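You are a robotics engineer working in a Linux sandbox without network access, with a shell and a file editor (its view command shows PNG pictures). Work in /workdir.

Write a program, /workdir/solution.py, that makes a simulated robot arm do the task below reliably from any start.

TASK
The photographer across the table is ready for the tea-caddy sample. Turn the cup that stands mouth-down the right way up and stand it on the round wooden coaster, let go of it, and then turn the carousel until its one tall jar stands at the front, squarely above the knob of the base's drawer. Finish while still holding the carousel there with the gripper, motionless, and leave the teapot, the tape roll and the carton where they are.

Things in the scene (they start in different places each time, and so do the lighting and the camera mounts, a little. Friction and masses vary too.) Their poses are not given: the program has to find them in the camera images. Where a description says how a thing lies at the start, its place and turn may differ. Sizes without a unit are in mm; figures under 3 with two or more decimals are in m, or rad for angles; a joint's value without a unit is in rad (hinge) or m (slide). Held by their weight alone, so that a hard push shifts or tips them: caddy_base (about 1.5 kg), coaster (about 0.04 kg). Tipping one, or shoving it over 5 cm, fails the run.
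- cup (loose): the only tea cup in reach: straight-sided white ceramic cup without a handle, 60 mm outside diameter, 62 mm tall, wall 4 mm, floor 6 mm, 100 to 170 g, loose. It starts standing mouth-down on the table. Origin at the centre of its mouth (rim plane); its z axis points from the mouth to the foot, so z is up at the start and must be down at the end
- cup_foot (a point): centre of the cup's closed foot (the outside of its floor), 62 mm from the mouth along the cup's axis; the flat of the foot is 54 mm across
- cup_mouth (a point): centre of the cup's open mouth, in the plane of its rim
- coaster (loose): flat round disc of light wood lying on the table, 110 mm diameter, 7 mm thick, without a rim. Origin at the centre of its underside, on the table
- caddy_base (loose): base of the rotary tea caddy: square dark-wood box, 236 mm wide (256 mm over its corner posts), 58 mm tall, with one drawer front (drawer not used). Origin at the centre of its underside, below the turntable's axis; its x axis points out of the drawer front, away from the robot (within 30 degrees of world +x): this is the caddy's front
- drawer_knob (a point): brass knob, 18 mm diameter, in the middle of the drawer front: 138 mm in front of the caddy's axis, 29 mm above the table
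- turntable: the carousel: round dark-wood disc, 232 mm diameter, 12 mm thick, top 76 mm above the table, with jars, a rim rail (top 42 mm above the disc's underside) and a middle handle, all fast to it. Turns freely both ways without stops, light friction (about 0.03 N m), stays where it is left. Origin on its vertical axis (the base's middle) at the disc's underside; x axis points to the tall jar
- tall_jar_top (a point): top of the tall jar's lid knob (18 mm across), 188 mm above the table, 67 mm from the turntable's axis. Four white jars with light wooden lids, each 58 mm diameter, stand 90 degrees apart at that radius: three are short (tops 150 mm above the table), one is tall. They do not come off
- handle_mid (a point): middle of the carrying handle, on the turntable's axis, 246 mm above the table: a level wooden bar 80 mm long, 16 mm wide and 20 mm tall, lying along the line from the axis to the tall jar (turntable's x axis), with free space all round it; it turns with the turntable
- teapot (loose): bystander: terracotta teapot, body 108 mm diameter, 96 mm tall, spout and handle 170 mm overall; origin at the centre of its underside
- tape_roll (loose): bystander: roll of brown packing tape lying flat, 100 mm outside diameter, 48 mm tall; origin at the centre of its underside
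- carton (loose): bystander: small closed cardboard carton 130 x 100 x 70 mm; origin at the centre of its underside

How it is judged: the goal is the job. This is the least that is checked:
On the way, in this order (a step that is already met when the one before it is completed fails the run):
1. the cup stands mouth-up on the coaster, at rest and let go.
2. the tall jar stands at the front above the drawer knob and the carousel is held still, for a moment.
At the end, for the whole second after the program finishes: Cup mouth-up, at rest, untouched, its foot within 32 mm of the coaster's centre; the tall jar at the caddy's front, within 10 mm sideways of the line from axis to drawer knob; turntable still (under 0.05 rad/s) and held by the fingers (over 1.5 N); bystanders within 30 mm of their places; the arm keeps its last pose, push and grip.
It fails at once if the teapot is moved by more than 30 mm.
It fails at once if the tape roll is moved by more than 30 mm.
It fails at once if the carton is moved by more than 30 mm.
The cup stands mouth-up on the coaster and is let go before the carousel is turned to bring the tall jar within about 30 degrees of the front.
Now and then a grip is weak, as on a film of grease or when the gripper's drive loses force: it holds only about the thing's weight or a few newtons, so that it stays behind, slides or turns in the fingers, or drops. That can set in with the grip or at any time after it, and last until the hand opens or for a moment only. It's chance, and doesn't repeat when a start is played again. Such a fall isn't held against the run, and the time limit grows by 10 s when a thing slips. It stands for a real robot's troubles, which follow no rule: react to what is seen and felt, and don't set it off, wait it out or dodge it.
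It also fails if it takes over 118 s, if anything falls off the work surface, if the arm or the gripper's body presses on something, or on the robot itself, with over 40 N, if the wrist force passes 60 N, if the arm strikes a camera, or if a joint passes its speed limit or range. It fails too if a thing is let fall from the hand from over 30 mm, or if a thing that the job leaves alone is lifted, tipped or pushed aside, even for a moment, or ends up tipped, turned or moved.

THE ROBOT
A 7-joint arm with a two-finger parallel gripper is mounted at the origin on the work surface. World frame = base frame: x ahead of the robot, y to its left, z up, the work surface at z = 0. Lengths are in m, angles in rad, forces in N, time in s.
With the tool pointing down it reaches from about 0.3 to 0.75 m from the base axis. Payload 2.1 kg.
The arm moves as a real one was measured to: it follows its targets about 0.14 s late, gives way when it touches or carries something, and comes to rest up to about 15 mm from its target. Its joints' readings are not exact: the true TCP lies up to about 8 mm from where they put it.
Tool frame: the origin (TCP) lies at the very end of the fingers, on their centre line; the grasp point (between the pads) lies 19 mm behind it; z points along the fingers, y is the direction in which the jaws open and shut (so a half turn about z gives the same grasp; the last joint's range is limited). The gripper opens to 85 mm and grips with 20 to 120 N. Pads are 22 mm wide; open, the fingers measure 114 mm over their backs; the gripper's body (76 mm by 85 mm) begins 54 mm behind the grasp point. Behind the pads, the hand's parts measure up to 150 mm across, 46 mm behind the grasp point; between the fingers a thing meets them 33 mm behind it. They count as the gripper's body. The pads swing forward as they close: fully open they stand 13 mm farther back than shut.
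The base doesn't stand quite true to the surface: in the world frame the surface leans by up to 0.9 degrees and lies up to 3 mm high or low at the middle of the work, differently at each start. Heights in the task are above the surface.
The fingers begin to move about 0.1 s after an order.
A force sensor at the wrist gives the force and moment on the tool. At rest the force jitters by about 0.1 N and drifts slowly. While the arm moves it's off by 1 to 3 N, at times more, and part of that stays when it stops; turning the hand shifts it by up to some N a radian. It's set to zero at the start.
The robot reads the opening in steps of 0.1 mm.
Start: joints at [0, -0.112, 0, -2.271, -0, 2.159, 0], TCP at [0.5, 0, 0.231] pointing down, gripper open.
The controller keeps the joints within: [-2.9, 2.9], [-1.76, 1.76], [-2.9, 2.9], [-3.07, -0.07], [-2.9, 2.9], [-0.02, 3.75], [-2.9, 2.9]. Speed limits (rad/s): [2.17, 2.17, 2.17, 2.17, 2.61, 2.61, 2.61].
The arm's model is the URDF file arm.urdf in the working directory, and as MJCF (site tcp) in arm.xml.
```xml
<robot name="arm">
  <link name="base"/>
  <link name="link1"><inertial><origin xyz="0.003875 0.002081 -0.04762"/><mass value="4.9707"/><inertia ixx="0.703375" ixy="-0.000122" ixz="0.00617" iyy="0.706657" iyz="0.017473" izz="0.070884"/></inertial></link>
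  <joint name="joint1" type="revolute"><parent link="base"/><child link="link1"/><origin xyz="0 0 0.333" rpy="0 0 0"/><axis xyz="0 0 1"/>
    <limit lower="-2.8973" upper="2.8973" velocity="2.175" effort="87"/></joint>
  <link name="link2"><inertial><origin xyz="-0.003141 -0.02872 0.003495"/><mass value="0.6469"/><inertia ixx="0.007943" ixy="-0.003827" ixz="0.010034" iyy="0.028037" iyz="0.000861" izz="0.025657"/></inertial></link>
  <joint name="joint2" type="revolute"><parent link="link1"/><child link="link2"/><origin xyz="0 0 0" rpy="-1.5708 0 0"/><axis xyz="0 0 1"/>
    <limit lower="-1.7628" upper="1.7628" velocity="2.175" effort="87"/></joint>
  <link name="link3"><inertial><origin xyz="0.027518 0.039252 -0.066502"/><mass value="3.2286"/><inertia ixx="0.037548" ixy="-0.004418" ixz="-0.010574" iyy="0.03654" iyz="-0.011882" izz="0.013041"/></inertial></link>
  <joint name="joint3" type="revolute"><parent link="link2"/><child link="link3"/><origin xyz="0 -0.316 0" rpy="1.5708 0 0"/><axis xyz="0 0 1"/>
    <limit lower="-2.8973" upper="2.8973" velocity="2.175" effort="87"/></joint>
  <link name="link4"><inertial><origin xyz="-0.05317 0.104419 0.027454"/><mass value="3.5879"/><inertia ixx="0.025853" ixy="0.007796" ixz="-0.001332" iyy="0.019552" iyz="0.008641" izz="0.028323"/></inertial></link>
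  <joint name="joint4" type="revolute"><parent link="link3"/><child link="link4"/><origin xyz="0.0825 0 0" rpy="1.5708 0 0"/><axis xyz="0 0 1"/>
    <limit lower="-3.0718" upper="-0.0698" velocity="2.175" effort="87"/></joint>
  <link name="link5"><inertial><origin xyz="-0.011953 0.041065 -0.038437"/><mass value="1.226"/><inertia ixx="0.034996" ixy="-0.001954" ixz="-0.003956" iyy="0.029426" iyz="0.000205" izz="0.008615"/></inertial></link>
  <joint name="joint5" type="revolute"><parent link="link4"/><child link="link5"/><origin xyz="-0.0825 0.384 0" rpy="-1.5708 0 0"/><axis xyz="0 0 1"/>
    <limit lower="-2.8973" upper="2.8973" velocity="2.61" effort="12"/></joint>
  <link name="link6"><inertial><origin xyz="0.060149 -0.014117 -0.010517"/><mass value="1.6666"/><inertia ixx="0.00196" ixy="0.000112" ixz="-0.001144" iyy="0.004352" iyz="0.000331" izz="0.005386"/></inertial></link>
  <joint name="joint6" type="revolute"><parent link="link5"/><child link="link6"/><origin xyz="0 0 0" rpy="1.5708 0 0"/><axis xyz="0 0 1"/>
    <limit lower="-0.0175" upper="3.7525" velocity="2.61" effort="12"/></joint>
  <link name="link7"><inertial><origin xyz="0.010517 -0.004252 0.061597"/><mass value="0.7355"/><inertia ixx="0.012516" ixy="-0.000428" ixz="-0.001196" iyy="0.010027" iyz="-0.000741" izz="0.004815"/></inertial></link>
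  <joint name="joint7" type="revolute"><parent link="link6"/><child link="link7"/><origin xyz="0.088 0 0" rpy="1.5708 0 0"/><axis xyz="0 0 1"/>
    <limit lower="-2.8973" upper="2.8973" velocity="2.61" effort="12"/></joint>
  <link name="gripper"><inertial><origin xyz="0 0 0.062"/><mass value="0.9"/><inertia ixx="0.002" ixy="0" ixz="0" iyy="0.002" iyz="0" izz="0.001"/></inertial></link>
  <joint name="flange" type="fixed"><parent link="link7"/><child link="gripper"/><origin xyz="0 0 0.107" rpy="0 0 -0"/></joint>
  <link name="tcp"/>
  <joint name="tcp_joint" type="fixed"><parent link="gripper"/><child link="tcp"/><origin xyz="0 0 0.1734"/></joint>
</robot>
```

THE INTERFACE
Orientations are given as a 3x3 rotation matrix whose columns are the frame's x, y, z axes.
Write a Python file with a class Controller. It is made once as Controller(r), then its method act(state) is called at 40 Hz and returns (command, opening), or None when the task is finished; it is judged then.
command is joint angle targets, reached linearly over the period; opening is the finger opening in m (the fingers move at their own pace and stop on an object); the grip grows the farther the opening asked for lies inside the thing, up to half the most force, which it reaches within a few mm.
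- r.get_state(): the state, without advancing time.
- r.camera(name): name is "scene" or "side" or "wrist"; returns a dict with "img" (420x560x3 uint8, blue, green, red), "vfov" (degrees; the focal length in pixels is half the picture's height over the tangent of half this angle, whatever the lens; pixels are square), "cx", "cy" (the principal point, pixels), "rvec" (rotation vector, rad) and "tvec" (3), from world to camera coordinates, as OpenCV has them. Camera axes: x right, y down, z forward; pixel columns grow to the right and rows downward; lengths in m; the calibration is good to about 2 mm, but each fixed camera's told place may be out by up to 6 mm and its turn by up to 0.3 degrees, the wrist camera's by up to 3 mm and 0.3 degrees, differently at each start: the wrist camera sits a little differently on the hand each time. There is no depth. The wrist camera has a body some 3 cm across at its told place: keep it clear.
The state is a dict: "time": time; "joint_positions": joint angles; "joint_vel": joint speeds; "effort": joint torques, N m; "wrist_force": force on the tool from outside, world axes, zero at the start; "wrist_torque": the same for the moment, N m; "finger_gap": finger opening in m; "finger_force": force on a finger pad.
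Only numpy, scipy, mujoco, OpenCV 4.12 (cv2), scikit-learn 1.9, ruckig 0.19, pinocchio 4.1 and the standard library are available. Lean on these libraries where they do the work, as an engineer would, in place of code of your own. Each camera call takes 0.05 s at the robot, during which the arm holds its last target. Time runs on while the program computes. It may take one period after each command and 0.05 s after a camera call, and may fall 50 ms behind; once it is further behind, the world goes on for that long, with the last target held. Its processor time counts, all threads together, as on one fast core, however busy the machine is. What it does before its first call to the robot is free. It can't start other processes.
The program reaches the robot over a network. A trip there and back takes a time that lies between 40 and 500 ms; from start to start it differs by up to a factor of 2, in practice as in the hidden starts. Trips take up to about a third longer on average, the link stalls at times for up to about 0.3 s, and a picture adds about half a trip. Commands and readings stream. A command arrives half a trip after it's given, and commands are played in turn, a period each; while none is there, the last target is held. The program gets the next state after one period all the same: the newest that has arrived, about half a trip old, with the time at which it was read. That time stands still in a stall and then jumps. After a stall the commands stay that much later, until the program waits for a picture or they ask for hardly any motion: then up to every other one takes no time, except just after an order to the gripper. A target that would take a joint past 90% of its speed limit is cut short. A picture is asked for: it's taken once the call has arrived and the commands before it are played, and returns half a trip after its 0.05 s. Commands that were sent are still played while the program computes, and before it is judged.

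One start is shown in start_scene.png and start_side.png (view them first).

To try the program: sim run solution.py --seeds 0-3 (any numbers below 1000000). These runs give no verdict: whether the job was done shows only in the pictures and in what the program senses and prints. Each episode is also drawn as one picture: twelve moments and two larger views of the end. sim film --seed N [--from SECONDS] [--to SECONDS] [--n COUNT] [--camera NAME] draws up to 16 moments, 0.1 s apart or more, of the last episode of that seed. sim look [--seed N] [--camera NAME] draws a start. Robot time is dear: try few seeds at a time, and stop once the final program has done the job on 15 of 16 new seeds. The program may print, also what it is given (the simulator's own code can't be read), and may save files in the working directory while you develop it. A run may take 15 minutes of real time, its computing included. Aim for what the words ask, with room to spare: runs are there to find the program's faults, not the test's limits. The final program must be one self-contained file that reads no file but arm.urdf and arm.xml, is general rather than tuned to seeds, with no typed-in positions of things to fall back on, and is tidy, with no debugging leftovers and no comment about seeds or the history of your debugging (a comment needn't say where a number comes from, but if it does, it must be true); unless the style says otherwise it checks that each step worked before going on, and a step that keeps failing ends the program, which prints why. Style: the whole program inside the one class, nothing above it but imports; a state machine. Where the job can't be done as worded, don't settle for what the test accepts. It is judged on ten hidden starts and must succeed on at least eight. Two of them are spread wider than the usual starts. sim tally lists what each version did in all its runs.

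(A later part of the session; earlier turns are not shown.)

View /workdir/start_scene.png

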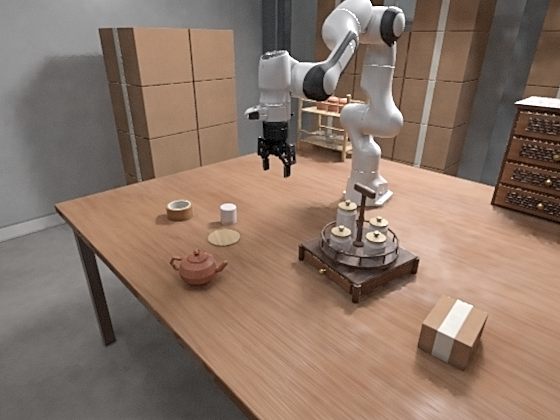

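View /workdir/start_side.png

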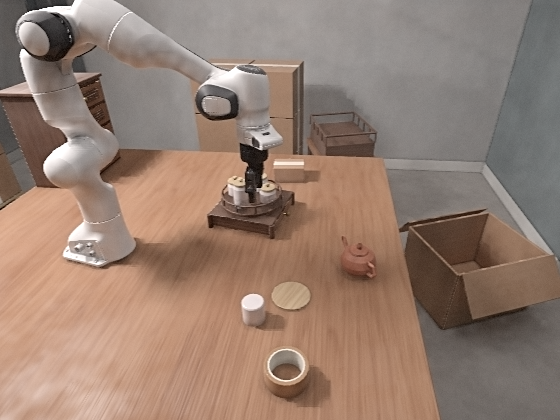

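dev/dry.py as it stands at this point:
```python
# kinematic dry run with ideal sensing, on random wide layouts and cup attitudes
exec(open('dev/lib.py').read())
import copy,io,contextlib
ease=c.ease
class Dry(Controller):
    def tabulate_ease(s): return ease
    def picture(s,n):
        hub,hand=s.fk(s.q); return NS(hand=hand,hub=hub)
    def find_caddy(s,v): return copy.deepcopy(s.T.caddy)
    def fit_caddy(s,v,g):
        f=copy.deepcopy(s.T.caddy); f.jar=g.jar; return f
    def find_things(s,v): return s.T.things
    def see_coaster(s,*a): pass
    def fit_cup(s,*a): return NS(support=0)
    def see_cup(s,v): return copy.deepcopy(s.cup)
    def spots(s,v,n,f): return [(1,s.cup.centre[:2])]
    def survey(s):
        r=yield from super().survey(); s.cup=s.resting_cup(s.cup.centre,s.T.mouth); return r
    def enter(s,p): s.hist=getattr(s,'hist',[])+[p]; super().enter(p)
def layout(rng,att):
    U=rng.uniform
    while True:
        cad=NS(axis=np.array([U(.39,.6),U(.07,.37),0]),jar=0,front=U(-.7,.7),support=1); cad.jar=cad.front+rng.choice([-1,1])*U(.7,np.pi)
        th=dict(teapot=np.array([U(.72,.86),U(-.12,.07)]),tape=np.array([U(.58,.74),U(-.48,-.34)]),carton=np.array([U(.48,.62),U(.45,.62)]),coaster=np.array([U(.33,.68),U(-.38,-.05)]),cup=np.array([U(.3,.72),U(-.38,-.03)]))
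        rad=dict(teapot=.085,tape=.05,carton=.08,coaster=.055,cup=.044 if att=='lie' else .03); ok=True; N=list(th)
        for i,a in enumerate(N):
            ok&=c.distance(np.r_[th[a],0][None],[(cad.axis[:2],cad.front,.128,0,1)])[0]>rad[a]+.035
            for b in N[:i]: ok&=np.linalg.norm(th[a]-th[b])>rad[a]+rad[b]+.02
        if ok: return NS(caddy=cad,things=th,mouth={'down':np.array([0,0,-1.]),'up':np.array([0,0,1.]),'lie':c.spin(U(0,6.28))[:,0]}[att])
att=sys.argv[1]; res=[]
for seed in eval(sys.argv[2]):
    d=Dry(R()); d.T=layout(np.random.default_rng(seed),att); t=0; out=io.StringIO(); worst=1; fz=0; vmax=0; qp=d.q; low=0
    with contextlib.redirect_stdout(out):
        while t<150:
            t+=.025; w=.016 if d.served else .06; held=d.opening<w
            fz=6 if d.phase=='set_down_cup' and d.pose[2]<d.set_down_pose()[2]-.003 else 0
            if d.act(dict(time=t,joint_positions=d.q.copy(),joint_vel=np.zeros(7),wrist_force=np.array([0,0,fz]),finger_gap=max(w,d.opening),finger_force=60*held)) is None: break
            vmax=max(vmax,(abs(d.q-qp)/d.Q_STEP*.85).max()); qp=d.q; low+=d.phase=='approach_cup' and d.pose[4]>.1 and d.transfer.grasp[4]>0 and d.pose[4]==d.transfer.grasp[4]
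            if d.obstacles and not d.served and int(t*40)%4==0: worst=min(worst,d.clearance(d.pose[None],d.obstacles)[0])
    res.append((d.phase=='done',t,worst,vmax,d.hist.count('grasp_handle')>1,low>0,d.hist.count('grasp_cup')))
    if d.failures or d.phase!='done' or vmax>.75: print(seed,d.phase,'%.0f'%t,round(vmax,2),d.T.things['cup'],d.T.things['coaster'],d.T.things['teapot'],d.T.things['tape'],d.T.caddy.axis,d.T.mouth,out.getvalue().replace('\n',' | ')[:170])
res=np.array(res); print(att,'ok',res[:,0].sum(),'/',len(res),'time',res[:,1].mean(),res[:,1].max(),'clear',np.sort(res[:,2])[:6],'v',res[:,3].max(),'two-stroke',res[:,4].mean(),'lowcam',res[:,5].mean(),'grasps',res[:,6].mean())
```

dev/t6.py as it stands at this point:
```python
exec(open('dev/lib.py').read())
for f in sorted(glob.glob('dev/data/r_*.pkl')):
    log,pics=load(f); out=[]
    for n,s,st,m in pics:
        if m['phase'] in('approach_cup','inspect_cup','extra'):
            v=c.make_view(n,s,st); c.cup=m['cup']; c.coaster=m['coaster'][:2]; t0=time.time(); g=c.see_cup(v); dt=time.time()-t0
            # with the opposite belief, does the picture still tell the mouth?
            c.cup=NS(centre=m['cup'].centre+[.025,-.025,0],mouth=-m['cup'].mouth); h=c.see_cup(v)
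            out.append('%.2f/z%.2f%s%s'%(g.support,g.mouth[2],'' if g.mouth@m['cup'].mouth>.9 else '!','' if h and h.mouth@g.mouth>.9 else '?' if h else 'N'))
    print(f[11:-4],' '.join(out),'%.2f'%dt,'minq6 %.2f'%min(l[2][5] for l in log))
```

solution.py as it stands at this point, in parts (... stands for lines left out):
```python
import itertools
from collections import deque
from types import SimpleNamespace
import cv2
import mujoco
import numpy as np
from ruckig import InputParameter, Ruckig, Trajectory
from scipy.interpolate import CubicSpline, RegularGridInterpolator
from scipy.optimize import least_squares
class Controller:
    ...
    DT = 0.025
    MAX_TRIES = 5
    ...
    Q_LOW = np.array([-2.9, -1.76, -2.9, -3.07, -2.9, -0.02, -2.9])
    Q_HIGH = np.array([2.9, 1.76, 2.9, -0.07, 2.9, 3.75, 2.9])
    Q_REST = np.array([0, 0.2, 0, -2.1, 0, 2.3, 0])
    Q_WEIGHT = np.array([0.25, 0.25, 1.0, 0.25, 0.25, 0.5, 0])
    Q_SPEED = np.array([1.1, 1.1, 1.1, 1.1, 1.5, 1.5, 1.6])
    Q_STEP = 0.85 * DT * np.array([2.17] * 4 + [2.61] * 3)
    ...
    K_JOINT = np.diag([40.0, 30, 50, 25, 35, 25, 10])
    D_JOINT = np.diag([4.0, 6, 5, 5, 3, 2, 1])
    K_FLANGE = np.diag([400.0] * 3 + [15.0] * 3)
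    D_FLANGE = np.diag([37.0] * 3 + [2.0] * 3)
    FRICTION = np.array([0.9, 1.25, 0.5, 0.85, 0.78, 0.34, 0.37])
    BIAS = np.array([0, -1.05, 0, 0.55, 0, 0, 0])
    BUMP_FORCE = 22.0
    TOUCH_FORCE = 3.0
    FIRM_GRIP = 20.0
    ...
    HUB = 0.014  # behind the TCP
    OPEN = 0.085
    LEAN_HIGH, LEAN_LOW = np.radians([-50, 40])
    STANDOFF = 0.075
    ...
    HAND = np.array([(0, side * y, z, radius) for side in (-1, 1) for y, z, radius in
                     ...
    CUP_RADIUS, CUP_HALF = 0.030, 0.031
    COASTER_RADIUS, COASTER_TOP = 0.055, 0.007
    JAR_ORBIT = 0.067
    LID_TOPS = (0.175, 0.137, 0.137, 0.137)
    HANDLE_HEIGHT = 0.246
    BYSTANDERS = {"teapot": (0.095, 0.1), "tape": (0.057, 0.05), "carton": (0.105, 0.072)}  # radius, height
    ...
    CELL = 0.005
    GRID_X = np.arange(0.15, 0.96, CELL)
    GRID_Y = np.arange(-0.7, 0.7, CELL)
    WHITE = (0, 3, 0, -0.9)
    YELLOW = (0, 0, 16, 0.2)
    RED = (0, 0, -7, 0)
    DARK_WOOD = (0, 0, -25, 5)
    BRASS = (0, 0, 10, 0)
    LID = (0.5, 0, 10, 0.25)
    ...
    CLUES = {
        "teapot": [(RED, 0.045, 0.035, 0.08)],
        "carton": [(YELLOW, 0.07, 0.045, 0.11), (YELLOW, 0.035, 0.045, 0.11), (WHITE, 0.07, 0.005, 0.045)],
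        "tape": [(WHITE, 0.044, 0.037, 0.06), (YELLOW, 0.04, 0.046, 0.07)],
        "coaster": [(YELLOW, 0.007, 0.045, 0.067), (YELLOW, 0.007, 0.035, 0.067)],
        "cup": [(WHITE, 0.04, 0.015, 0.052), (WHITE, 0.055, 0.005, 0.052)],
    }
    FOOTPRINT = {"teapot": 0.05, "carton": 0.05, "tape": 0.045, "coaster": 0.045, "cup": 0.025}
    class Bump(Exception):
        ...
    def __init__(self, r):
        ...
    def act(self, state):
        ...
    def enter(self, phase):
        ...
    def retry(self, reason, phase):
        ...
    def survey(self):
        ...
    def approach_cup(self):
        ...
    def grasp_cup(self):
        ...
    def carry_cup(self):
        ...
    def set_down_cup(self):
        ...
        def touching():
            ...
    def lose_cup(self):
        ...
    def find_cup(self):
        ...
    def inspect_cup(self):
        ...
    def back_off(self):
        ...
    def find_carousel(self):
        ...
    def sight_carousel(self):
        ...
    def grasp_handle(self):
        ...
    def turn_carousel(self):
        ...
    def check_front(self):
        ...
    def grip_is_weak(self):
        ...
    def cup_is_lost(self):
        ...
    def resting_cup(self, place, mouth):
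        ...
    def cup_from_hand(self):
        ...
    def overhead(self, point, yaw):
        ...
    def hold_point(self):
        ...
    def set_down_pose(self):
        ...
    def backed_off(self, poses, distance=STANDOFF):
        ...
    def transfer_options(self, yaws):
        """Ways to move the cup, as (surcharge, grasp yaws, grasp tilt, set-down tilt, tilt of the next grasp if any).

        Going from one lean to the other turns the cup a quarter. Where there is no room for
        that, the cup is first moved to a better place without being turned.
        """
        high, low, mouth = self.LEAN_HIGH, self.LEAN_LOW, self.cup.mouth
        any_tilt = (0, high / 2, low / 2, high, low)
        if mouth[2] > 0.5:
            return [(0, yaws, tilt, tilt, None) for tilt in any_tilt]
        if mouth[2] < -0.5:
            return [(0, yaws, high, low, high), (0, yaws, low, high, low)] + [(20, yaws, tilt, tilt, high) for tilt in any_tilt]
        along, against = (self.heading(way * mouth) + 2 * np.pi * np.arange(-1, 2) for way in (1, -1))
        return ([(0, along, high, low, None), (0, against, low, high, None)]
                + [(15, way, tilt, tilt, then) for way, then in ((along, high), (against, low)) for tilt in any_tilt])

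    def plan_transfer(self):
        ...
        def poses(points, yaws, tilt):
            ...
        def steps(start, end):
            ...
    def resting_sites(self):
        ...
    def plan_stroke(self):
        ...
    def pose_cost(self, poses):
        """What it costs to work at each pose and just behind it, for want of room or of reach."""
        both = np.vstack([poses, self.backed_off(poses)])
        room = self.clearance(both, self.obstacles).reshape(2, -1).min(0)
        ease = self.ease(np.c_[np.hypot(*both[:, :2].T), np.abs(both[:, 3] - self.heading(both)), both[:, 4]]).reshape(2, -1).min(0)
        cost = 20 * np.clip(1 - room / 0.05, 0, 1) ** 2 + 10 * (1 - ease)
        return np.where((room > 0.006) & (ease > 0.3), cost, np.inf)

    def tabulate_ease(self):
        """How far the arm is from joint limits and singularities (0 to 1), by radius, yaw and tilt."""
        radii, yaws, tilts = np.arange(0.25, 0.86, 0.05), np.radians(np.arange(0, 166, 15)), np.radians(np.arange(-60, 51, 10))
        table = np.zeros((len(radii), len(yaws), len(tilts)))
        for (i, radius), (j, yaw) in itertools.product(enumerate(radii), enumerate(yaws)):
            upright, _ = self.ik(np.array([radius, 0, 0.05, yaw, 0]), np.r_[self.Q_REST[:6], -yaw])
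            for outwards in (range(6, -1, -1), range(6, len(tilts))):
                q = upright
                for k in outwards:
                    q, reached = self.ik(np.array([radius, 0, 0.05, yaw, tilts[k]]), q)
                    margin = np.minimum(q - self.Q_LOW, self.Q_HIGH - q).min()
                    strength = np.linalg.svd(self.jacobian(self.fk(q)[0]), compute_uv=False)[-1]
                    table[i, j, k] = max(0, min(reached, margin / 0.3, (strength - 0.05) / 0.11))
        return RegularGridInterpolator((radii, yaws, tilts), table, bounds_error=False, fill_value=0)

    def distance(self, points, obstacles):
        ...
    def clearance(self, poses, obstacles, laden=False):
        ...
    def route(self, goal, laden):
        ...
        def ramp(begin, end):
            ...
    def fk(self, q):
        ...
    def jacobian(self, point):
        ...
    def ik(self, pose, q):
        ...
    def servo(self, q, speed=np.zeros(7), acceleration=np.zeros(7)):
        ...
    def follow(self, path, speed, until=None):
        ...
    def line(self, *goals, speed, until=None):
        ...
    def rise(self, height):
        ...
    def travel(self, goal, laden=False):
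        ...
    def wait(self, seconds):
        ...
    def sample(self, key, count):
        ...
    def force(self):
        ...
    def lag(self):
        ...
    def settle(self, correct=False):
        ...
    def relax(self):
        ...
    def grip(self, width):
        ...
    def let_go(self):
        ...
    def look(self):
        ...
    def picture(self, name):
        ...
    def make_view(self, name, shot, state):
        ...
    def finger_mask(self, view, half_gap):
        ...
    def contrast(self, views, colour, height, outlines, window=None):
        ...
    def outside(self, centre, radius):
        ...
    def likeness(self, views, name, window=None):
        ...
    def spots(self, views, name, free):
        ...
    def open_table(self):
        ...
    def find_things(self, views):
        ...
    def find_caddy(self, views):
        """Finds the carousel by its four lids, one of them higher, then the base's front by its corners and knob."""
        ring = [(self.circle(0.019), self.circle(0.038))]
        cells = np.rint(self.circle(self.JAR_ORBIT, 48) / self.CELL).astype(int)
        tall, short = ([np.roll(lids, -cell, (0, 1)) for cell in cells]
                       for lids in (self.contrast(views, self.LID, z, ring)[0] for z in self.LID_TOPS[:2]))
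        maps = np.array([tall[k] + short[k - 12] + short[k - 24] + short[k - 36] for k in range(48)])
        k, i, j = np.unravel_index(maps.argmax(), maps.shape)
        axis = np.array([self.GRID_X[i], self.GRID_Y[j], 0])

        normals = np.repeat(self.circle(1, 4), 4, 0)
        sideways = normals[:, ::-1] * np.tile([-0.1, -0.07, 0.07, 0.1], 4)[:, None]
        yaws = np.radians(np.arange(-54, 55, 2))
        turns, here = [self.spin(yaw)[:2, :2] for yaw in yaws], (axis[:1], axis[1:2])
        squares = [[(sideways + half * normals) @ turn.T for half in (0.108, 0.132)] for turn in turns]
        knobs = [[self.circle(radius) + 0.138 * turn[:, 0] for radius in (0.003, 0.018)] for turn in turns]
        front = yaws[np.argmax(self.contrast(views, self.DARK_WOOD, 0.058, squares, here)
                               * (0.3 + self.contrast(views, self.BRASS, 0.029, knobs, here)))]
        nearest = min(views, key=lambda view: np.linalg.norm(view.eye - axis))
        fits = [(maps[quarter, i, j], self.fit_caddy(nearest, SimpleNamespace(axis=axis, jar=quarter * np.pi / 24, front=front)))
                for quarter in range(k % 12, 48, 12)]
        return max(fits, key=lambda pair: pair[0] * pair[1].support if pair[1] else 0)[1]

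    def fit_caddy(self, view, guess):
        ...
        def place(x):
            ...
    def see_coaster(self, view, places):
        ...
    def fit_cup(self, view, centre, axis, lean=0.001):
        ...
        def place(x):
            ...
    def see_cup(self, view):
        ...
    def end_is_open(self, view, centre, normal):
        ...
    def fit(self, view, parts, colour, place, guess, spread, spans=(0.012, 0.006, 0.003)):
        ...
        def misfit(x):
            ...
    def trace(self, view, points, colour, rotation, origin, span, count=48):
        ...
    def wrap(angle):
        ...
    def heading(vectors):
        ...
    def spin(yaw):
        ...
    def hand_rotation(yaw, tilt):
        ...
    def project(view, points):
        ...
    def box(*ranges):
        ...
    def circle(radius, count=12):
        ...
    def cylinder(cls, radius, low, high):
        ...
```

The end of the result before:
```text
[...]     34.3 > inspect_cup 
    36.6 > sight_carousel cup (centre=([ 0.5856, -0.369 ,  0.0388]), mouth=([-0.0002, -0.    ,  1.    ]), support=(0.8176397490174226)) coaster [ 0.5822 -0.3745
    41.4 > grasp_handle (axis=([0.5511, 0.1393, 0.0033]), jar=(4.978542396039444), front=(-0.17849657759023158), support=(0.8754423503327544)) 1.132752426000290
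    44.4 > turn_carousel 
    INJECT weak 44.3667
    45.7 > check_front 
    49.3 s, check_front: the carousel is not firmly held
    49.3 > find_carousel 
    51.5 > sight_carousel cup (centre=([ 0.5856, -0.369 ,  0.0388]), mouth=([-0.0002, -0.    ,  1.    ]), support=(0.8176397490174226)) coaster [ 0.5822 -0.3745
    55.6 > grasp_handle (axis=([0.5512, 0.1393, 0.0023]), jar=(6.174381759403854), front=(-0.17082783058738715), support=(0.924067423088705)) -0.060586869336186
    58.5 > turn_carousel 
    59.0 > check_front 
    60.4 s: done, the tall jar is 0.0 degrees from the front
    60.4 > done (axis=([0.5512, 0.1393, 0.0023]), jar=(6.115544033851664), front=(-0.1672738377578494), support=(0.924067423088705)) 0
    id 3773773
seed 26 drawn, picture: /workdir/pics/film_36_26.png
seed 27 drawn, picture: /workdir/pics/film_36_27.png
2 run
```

```bash
cd /workdir; sed -n 1,345p solution.py; awk 'length>125{print FILENAME": "FNR": "length}' solution.py; wc -l solution.py
```

```text
import itertools
from collections import deque
from types import SimpleNamespace

import cv2
import mujoco
import numpy as np
from ruckig import InputParameter, Ruckig, Trajectory
from scipy.interpolate import CubicSpline, RegularGridInterpolator
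from scipy.optimize import least_squares


class Controller:
    """Stands the cup mouth-up on the coaster, then turns the tall jar to the front.

    The hand cannot point upwards near the table, so the cup is righted in two quarter
    turns about the jaw axis, lying on its side in between. The carousel is turned by its
    handle. Each state is a generator that yields once per period and returns the next state.

    A hand pose is (x, y, z, yaw, tilt): the place of the hub, a point between the pads, the
    turn about the vertical, and the lean about the jaw axis (positive lowers the camera).
    """

    DT = 0.025
    MAX_TRIES = 5

    # Arm
    Q_LOW = np.array([-2.9, -1.76, -2.9, -3.07, -2.9, -0.02, -2.9])
    Q_HIGH = np.array([2.9, 1.76, 2.9, -0.07, 2.9, 3.75, 2.9])
    Q_REST = np.array([0, 0.2, 0, -2.1, 0, 2.3, 0])
    Q_WEIGHT = np.array([0.25, 0.25, 1.0, 0.25, 0.25, 0.5, 0])
    Q_SPEED = np.array([1.1, 1.1, 1.1, 1.1, 1.5, 1.5, 1.6])
    Q_STEP = 0.85 * DT * np.array([2.17] * 4 + [2.61] * 3)
    # Springs, dampers and friction of the arm's servo, matched to its logged torques
    K_JOINT = np.diag([40.0, 30, 50, 25, 35, 25, 10])
    D_JOINT = np.diag([4.0, 6, 5, 5, 3, 2, 1])
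    K_FLANGE = np.diag([400.0] * 3 + [15.0] * 3)
    D_FLANGE = np.diag([37.0] * 3 + [2.0] * 3)
    FRICTION = np.array([0.9, 1.25, 0.5, 0.85, 0.78, 0.34, 0.37])
    BIAS = np.array([0, -1.05, 0, 0.55, 0, 0, 0])
    BUMP_FORCE = 22.0
    TOUCH_FORCE = 3.0
    FIRM_GRIP = 20.0

    # Hand
    HUB = 0.014  # behind the TCP
    OPEN = 0.085
    LEAN_HIGH, LEAN_LOW = np.radians([-50, 40])
    STANDOFF = 0.075
    # Spheres (x, y, z, radius) round the open hand, camera and last link, from the hub
    HAND = np.array([(0, side * y, z, radius) for side in (-1, 1) for y, z, radius in
                     ((0.05, -0.008, 0.014), (0.05, -0.03, 0.017), (0.052, -0.055, 0.024), (0.048, -0.085, 0.027))]
                    + [(0, 0, -0.1, 0.047), (0, 0, -0.15, 0.05), (0, 0, -0.2, 0.055), (0, 0, -0.266, 0.065),
                       (0.04, 0.04, -0.19, 0.045), (-0.08, -0.021, -0.129, 0.028)])

    # Things
    CUP_RADIUS, CUP_HALF = 0.030, 0.031
    COASTER_RADIUS, COASTER_TOP = 0.055, 0.007
    JAR_ORBIT = 0.067
    LID_TOPS = (0.175, 0.137, 0.137, 0.137)
    HANDLE_HEIGHT = 0.246
    BYSTANDERS = {"teapot": (0.095, 0.1), "tape": (0.057, 0.05), "carton": (0.105, 0.072)}  # radius, height

    # Vision. A colour weighs (brightness, greyness, yellowness, 1), all taken against the table's.
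    CELL = 0.005
    GRID_X = np.arange(0.15, 0.96, CELL)
    GRID_Y = np.arange(-0.7, 0.7, CELL)
    WHITE = (0, 3, 0, -0.9)
    YELLOW = (0, 0, 16, 0.2)
    RED = (0, 0, -7, 0)
    DARK_WOOD = (0, 0, -25, 5)
    BRASS = (0, 0, 10, 0)
    LID = (0.5, 0, 10, 0.25)
    # A clue is (colour, height, radius that has the colour, radius that has not)
    CLUES = {
        "teapot": [(RED, 0.045, 0.035, 0.08)],
        "carton": [(YELLOW, 0.07, 0.045, 0.11), (YELLOW, 0.035, 0.045, 0.11), (WHITE, 0.07, 0.005, 0.045)],
        "tape": [(WHITE, 0.044, 0.037, 0.06), (YELLOW, 0.04, 0.046, 0.07)],
        "coaster": [(YELLOW, 0.007, 0.045, 0.067), (YELLOW, 0.007, 0.035, 0.067)],
        "cup": [(WHITE, 0.04, 0.015, 0.052), (WHITE, 0.055, 0.005, 0.052)],
    }
    FOOTPRINT = {"teapot": 0.05, "carton": 0.05, "tape": 0.045, "coaster": 0.045, "cup": 0.025}

    class Bump(Exception):
        """The hand met something, or cannot follow a path."""

    def __init__(self, r):
        self.robot = r
        self.model = mujoco.MjModel.from_xml_path("arm.xml")
        self.data = mujoco.MjData(self.model)
        self.ease = self.tabulate_ease()
        self.state = r.get_state()
        self.q = np.array(self.state["joint_positions"])
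        self.pose = np.r_[self.fk(self.q)[0], 0, 0]
        self.target, self.command = self.q.copy(), self.q.copy()
        self.torque = np.zeros(7)
        self.opening = self.OPEN
        self.forces = deque([np.zeros(3)], maxlen=3)
        self.trips = []
        self.obstacles = []
        self.cup = self.coaster = self.caddy = self.transfer = self.stroke = None
        self.served = False
        self.failures = {}
        self.enter("survey")

    # ------------------------------------------------------------------ state machine

    def act(self, state):
        if state["time"] > self.state["time"]:
            self.forces.append(state["wrist_force"])
        self.state = state
        while self.phase not in ("done", "failed"):
            try:
                next(self.steps)
            except StopIteration as end:
                self.enter(end.value)
            except self.Bump as bump:
                self.enter(self.retry(str(bump), "back_off"))
            else:
                self.command = self.command + np.clip(self.target - self.command, -self.Q_STEP, self.Q_STEP)
                return self.command, self.opening
        return None

    def enter(self, phase):
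        self.phase = phase
        if phase not in ("done", "failed"):
            self.steps = getattr(self, phase)()

    def retry(self, reason, phase):
        """Counts a failure of the present state and names the state to go on with."""
        count = self.failures[self.phase] = self.failures.get(self.phase, 0) + 1
        giving_up = count >= self.MAX_TRIES
        print(f"{self.state['time']:.1f} s, {self.phase}: {reason}" + ("; giving up" if giving_up else ""))
        return "failed" if giving_up else phase

    def survey(self):
        """Finds everything on the table, from two high wrist views and the fixed cameras."""
        yield from self.rise(0.34)
        views = []
        for side in (1, -1):
            yield from self.travel((0.5, 0.15 * side, 0.5, 0, 0))
            views.append((yield from self.look()))
        views += [self.picture("scene"), self.picture("side")]
        self.caddy = self.find_caddy(views)
        things = self.find_things(views) if self.caddy else None
        if things is None:
            return self.retry("cannot make out the things on the table", "survey")
        self.coaster = things["coaster"]
        self.see_coaster(views[1], [self.coaster])
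        self.cup = self.resting_cup(things["cup"], np.array([0, 0, -1.0]))
        closer = self.fit_cup(views[1], self.cup.centre, self.cup.mouth)
        if closer.support > 0.6:
            self.cup = self.resting_cup(closer.centre, self.cup.mouth)
        axis, front = self.caddy.axis[:2], self.caddy.front
        self.obstacles = [(things[name], 0, 0, *size) for name, size in self.BYSTANDERS.items()]
        self.obstacles += [(axis, front, 0.12, 0.01, 0.06), (axis + self.spin(front)[:2, 0] * 0.138, 0, 0, 0.01, 0.04),
                           (axis, 0, 0, 0.118, 0.11), (axis, 0, 0, 0.098, 0.19), (axis, 0, 0, 0.042, 0.258),
                           (np.zeros(2), 0, 0, 0.11, 0.4)]
        return "approach_cup"

    def approach_cup(self):
        """Plans the cup's next transfer and checks from close by that it lies as thought."""
        self.transfer = self.plan_transfer()
        if self.transfer is None:
            return self.retry("no clear way to take the cup", "find_cup")
        standoff = self.backed_off(self.transfer.grasp)
        # A low camera would see the cup's shaded side, which takes on the table's colour.
        yield from self.travel(standoff if standoff[4] < 0 else self.overhead(self.cup.centre, standoff[3]))
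        seen = self.see_cup((yield from self.look()))
        if seen is None:
            return self.retry("the cup is not where it was", "find_cup")
        expected, self.cup = self.cup, seen
        if seen.mouth @ expected.mouth < np.cos(0.3) or np.linalg.norm(seen.centre - expected.centre) > 0.025:
            return self.retry("the cup lies otherwise than thought", "inspect_cup" if seen.mouth[2] > 0.5 else "approach_cup")
        if standoff[4] >= 0:
            yield from self.travel(standoff)
        return "grasp_cup"

    def grasp_cup(self):
        grasp = np.r_[self.hold_point(), self.transfer.grasp[3:]]
        if abs(self.cup.mouth[2]) < 0.5:
            grasp[3] += self.wrap(2 * (self.heading(self.cup.mouth) - grasp[3])) / 2
        yield from self.line(self.backed_off(grasp, 0.05), grasp, speed=0.1)
        yield from self.settle(correct=True)
        if not (yield from self.grip(2 * self.CUP_RADIUS)):
            yield from self.let_go()
            return self.retry("no firm grip on the cup", "approach_cup")
        hub, hand = self.fk(self.state["joint_positions"])
        self.transfer.offset = hand.T @ (self.cup.centre - hub) * (1, 0, 1)
        self.transfer.mouth = hand.T @ self.cup.mouth
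        return "carry_cup"

    def carry_cup(self):
        """Lifts the cup, makes sure that it came along, and takes it low over the table to just above its goal."""
        yield from self.line(self.pose + (0, 0, 0.045, 0, 0), speed=0.1, until=self.grip_is_weak)
        if not self.grip_is_weak():
            yield from self.settle()
        if self.grip_is_weak() and not self.cup_is_lost():
            self.transfer.goal = np.r_[self.cup_from_hand().centre, self.pose[3:]]
            yield from self.settle()
            return self.retry("the grip is weak, so the cup goes back down", "set_down_cup")
        if not self.cup_is_lost():
            yield from self.travel(self.set_down_pose() + (0, 0, 0.028, 0, 0), laden=True)
            yield from self.settle()
        return "lose_cup" if self.cup_is_lost() else "set_down_cup"

    def set_down_cup(self):
        """Lowers the cup until the wrist feels it stand, and only then lets go."""
        unloaded = np.median((yield from self.sample("wrist_force", 5)), axis=0)[2]

        def touching():
            return self.force()[2] - unloaded > self.TOUCH_FORCE

        yield from self.line(self.set_down_pose() - (0, 0, 0.03, 0, 0), speed=0.016,
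                             until=lambda: touching() or self.cup_is_lost())
        if self.cup_is_lost():
            return "lose_cup"
        if not touching():
            return self.retry("felt nothing under the cup", "carry_cup")
        self.relax()
        yield from self.settle()
        self.cup = self.cup_from_hand()
        yield from self.let_go()
        return "inspect_cup" if self.cup.mouth[2] > 0.5 else "approach_cup"

    def lose_cup(self):
        self.cup = self.cup_from_hand()
        yield from self.rise(0.16)
        self.opening = self.OPEN
        return self.retry("the cup slipped from the fingers", "find_cup")

    def find_cup(self):
        """Searches the whole table for the cup, and for the coaster, which a falling cup may have shifted."""
        yield from self.rise(0.16)
        ahead = self.heading(self.cup.centre)
        yield from self.travel(np.r_[self.spin(ahead)[:2, 0] * 0.5, 0.45, ahead + np.clip(self.pose[3] - ahead, -1.6, 1.6), 0])
        views = [(yield from self.look()), self.picture("scene"), self.picture("side")]
        free = self.open_table()
        for centre, _, _, radius, _ in self.obstacles[:len(self.BYSTANDERS)]:
            free &= self.outside(centre, min(radius + 0.01, 0.075))
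        self.see_coaster(views[0], [self.coaster] + [place for _, place in self.spots(views, "coaster", free)])
        score, place = self.spots(views, "cup", free)[0]
        if score < 0.3:
            return self.retry("cannot find the cup", "find_cup")
        self.cup = self.resting_cup(place, self.cup.mouth)
        return "inspect_cup"

    def inspect_cup(self):
        """Looks at the cup from above; the work on it is over once it stands mouth-up in the coaster's middle."""
        yield from self.travel(self.overhead(self.cup.centre, self.pose[3]))
        view = yield from self.look()
        seen = self.see_cup(view)
        if seen is None:
            return self.retry("cannot make out the cup", "find_cup")
        self.cup = seen
        self.see_coaster(view, [self.coaster])
        self.served = seen.mouth[2] > 0.5 and np.linalg.norm(seen.centre[:2] - self.coaster) < 0.02
        if self.served:
            return "sight_carousel"
        return self.retry("the cup does not stand mouth-up on the coaster yet", "approach_cup")

    def back_off(self):
        """Stops pushing, gets clear, and takes up the work again."""
        self.relax()
        yield from self.settle()
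        holding = self.state["finger_gap"] > self.opening + 0.006
        if holding and self.served:
            yield from self.let_go()
        yield from self.line(self.backed_off(self.pose, 0.04), speed=0.1)
        if holding and not self.served:
            return "carry_cup"
        self.opening = self.OPEN
        yield from self.rise(0.3)
        yield from self.line(np.r_[self.pose[:4], 0], speed=0.1)
        return "find_carousel" if self.served else "find_cup" if self.cup else "survey"

    def find_carousel(self):
        yield from self.travel(np.r_[self.caddy.axis[:2], 0.45, self.heading(self.caddy.axis), 0])
        caddy = self.find_caddy([(yield from self.look()), self.picture("scene"), self.picture("side")])
        if caddy is None:
            return self.retry("cannot find the carousel", "find_carousel")
        self.caddy = caddy
        return "sight_carousel"

    def sight_carousel(self):
        """Measures the carousel from above at two turns of the hand, which cancels the camera's offset."""
        caddy = self.caddy
        yaw, self.stroke = self.plan_stroke()
        aside = -np.pi / 2 * np.sign(yaw - self.heading(caddy.axis))
        fits, hands = [], []
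        for look_yaw in (yaw + aside, yaw):
            yield from self.travel(np.r_[caddy.axis[:2], self.HANDLE_HEIGHT + 0.1, look_yaw, 0])
            view = yield from self.look()
            fits.append(self.fit_caddy(view, caddy))
            hands.append(np.c_[np.eye(2), view.hand[:2, :2]])
        if not all(fits):
            return self.retry("cannot make out the carousel", "find_carousel")
        solution = np.linalg.solve(np.vstack(hands), np.r_[fits[0].axis[:2], fits[1].axis[:2]])
        caddy.axis = np.r_[solution[:2], np.mean([fit.axis[2] for fit in fits])]
        caddy.jar, caddy.front = np.mean([(fit.jar, fit.front) for fit in fits], 0)
        return "grasp_handle"

    def grasp_handle(self):
        yaw = self.pose[3] + self.wrap(2 * (self.caddy.jar - self.pose[3])) / 2
        grasp = np.r_[self.caddy.axis + (0, 0, self.HANDLE_HEIGHT), yaw, 0]
        self.opening = 0.06
        yield from self.line(self.backed_off(grasp, 0.05), grasp, speed=0.12)
        yield from self.settle(correct=True)
        if not (yield from self.grip(0.016)):
            yield from self.let_go()
            return self.retry("no firm grip on the handle", "sight_carousel")
        self.relax()
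        return "turn_carousel"

    def turn_carousel(self):
        remaining = self.wrap(self.caddy.front - self.caddy.jar - self.stroke)
        partial = abs(remaining) > 0.5
        turn = self.stroke + (0 if partial else remaining)
        yield from self.line(self.pose + (0, 0, 0, turn, 0), speed=0.1)
        self.caddy.jar += turn
        self.stroke = 0
        if partial:
            yield from self.settle()
            yield from self.let_go()
            return "sight_carousel"
        return "check_front"

    def check_front(self):
        """Confirms, by camera and by feel, that the tall jar is firmly held above the knob."""
        grips = yield from self.sample("finger_force", 12)
        fit = self.fit_caddy((yield from self.look()), self.caddy)
        grips += yield from self.sample("finger_force", 24)
        if fit is None or min(grips) < self.FIRM_GRIP:
            yield from self.let_go()
            return self.retry("the carousel is not firmly held", "find_carousel")
        self.caddy.jar, self.caddy.front = fit.jar, fit.front
        error = np.degrees(self.wrap(fit.front - fit.jar))
        if abs(error) > 2.5:
            return self.retry(f"the tall jar is {error:.1f} degrees off", "turn_carousel")
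        print(f"{self.state['time']:.1f} s: done, the tall jar is {abs(error):.1f} degrees from the front")
        return "done"

    # ------------------------------------------------------------------ planning

    def grip_is_weak(self):
solution.py: 174: 126
solution.py: 236: 127
solution.py: 394: 128
solution.py: 456: 132
solution.py: 462: 127
solution.py: 766: 126
solution.py: 793: 129
solution.py: 812: 127
solution.py: 821: 126
952 solution.py
```

```bash
cd /workdir; python - <<'E'
s=open('solution.py').read()
def rep(a,b):
    global s
    assert s.count(a)==1,(s.count(a),a)
    s=s.replace(a,b)
rep("aside = -np.pi / 2 * np.sign(yaw - self.heading(caddy.axis))","aside = np.copysign(np.pi / 2, self.heading(caddy.axis) - yaw)")
rep("        self.torque = np.zeros(7)\n","        self.torque, self.stiffness = np.zeros(7), None\n")
rep('''            return self.retry("the cup lies otherwise than thought", "inspect_cup" if seen.mouth[2] > 0.5 else "approach_cup")''',
'''            mouth_up = seen.mouth[2] > 0.5
            return self.retry("the cup lies otherwise than thought", "inspect_cup" if mouth_up else "approach_cup")''')
rep('''        yield from self.travel(np.r_[self.spin(ahead)[:2, 0] * 0.5, 0.45, ahead + np.clip(self.pose[3] - ahead, -1.6, 1.6), 0])''',
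'''        yaw = np.clip(self.pose[3], ahead - 1.6, ahead + 1.6)
        yield from self.travel((0.5 * np.cos(ahead), 0.5 * np.sin(ahead), 0.45, yaw, 0))''')
rep('''            return [(0, yaws, high, low, high), (0, yaws, low, high, low)] + [(20, yaws, tilt, tilt, high) for tilt in any_tilt]''',
'''            return ([(0, yaws, high, low, high), (0, yaws, low, high, low)]
                    + [(20, yaws, tilt, tilt, high) for tilt in any_tilt])''')
rep('''        ease = self.ease(np.c_[np.hypot(*both[:, :2].T), np.abs(both[:, 3] - self.heading(both)), both[:, 4]]).reshape(2, -1).min(0)''',
'''        polar = np.c_[np.hypot(*both[:, :2].T), np.abs(both[:, 3] - self.heading(both)), both[:, 4]]
        ease = self.ease(polar).reshape(2, -1).min(0)''')
rep('''        radii, yaws, tilts = np.arange(0.25, 0.86, 0.05), np.radians(np.arange(0, 166, 15)), np.radians(np.arange(-60, 51, 10))''',
'''        radii = np.arange(0.25, 0.86, 0.05)
        yaws, tilts = np.radians(np.arange(0, 166, 15)), np.radians(np.arange(-60, 51, 10))
        level = np.abs(tilts).argmin()''')
rep("(range(6, -1, -1), range(6, len(tilts)))","(range(level, -1, -1), range(level, len(tilts)))")
rep('''    def grasp_cup(self):
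''','''    def grasp_cup(self):
        """Closes on the cup where it was just seen and notes how it sits in the hand."""
''')
rep('''    def lose_cup(self):
''','''    def lose_cup(self):
        """Takes the empty hand up and away from a cup that has slipped out."""
''')
rep('''    def find_carousel(self):
''','''    def find_carousel(self):
        """Searches for the caddy afresh, as the carousel may stand otherwise than thought."""
''')
rep('''    def grasp_handle(self):
''','''    def grasp_handle(self):
        """Takes the handle from above, with the last joint over the carousel's axis."""
''')
rep('''    def turn_carousel(self):
''','''    def turn_carousel(self):
        """Turns the tall jar to the front, or halfway if the handle has to be taken anew."""
''')
rep('''        axis, front = self.caddy.axis[:2], self.caddy.front
        self.obstacles = [(things[name], 0, 0, *size) for name, size in self.BYSTANDERS.items()]
        self.obstacles += [(axis, front, 0.12, 0.01, 0.06), (axis + self.spin(front)[:2, 0] * 0.138, 0, 0, 0.01, 0.04),
                           (axis, 0, 0, 0.118, 0.11), (axis, 0, 0, 0.098, 0.19), (axis, 0, 0, 0.042, 0.258),
                           (np.zeros(2), 0, 0, 0.11, 0.4)]
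''','''        axis, front = self.caddy.axis[:2], self.caddy.front
        self.obstacles = [(things[name], 0, 0, *size) for name, size in self.BYSTANDERS.items()] + [
            (axis, front, 0.12, 0.01, 0.06),  # caddy's base
            (axis + self.spin(front)[:2, 0] * self.KNOB_ORBIT, 0, 0, 0.01, 0.04),  # knob
            (axis, 0, 0, 0.118, 0.11),  # disc and rail
            (axis, 0, 0, 0.098, 0.19),  # jars
            (axis, 0, 0, 0.042, 0.258),  # handle
            (np.zeros(2), 0, 0, 0.11, 0.4),  # the arm's own base
        ]
''')
rep("    JAR_ORBIT = 0.067\n","    JAR_ORBIT, KNOB_ORBIT = 0.067, 0.138\n")
rep("+ 0.138 * turn[:, 0]","+ self.KNOB_ORBIT * turn[:, 0]")
rep('''        fits = [(maps[quarter, i, j], self.fit_caddy(nearest, SimpleNamespace(axis=axis, jar=quarter * np.pi / 24, front=front)))
                for quarter in range(k % 12, 48, 12)]
''','''        fits = [(maps[n, i, j], self.fit_caddy(nearest, SimpleNamespace(axis=axis, jar=n * np.pi / 24, front=front)))
                for n in range(k % 12, 48, 12)]
''')
open('solution.py','w').write(s)
E
cat > dev/t7.py <<'E'
exec(open('dev/lib.py').read())
ims=[]
for f in sorted(glob.glob('dev/data/r_*.pkl')):
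    log,pics=load(f); V=[c.make_view(n,s,st) for n,s,st,_ in pics[:4]]
    c.caddy=c.find_caddy(V); th=c.find_things(V); im=pics[3][1]['img'].copy(); v=V[3]
    for n,(r,h) in {**c.BYSTANDERS,'cup':(.03,.062),'coaster':(.055,.007)}.items():
        cv2.polylines(im,[cv2.convexHull(np.rint(c.project(v,c.cylinder(r,0,h)+np.r_[th[n],0])).astype(np.int32))],True,(0,255,0))
    for p,col in ((c.caddy.axis+c.spin(c.caddy.jar)@[.067,0,.188],(0,0,255)),(c.caddy.axis+c.spin(c.caddy.front)@[.138,0,.029],(255,0,0))): cv2.circle(im,tuple(map(int,c.project(v,p))),4,col)
    ims.append(im[130:,130:450])
    fr=[round(np.degrees(c.fit_caddy(c.make_view(n,s,st),m['caddy']).front),1) for n,s,st,m in pics if m['phase'] in('sight_carousel','check_front') and c.fit_caddy(c.make_view(n,s,st),m['caddy'])]
    print(f[11:-4],'front',round(np.degrees(c.caddy.front),1),np.array(fr),'scores',np.array([c.spots(V,n,c.open_table())[0][0] for n in ('cup','coaster')]))
sheet(ims,5)
E
python dev/t7.py; python dev/dry.py down 'range(0,25)'
```

View /workdir/dev/m.png

```text
3537106 front 29.5 [25.7 25.8 26.1] scores [0.964 0.922]
3603426 front -23.5 [-23.5 -23.6 -23.4] scores [0.865 0.846]
3640843 front -22.0 [-22.3 -22.4 -22. ] scores [0.862 0.948]
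3688440 front 16.4 [16.5 16.3 16.5] scores [0.89  0.753]
3773773 front -9.8 [-10.1 -10.4  -9.7  -9.6 -10.   -9.6] scores [0.972 0.916]
3779641 front -7.4 [-7.5 -7.4 -7.4] scores [0.848 0.566]
3780014 front 1.8 [1.6 1.6 1.9] scores [0.951 0.969]
3830878 front 15.9 [16.  15.9 16. ] scores [0.971 0.598]
3867929 front 0.6 [0.6 0.4 0.5] scores [0.932 0.941]
3871751 front 12.3 [12.1 12.  12.1 12.  11.9 12.1] scores [0.975 0.791]
3874700 front 20.7 [20.3 20.9 20.6] scores [0.964 0.913]
3890891 front 9.0 [9.1 9.1 8.9 8.9 8.8] scores [0.894 0.953]
3928918 front -23.3 [-23.4 -23.6 -23.3] scores [0.96  0.744]
down ok 25.0 / 25 time 42.39099999999867 43.79999999999858 clear [0.024 0.034 0.034 0.038 0.04  0.04 ] v 0.6378655907549632 two-stroke 0.0 lowcam 0.04 grasps 2.0
```

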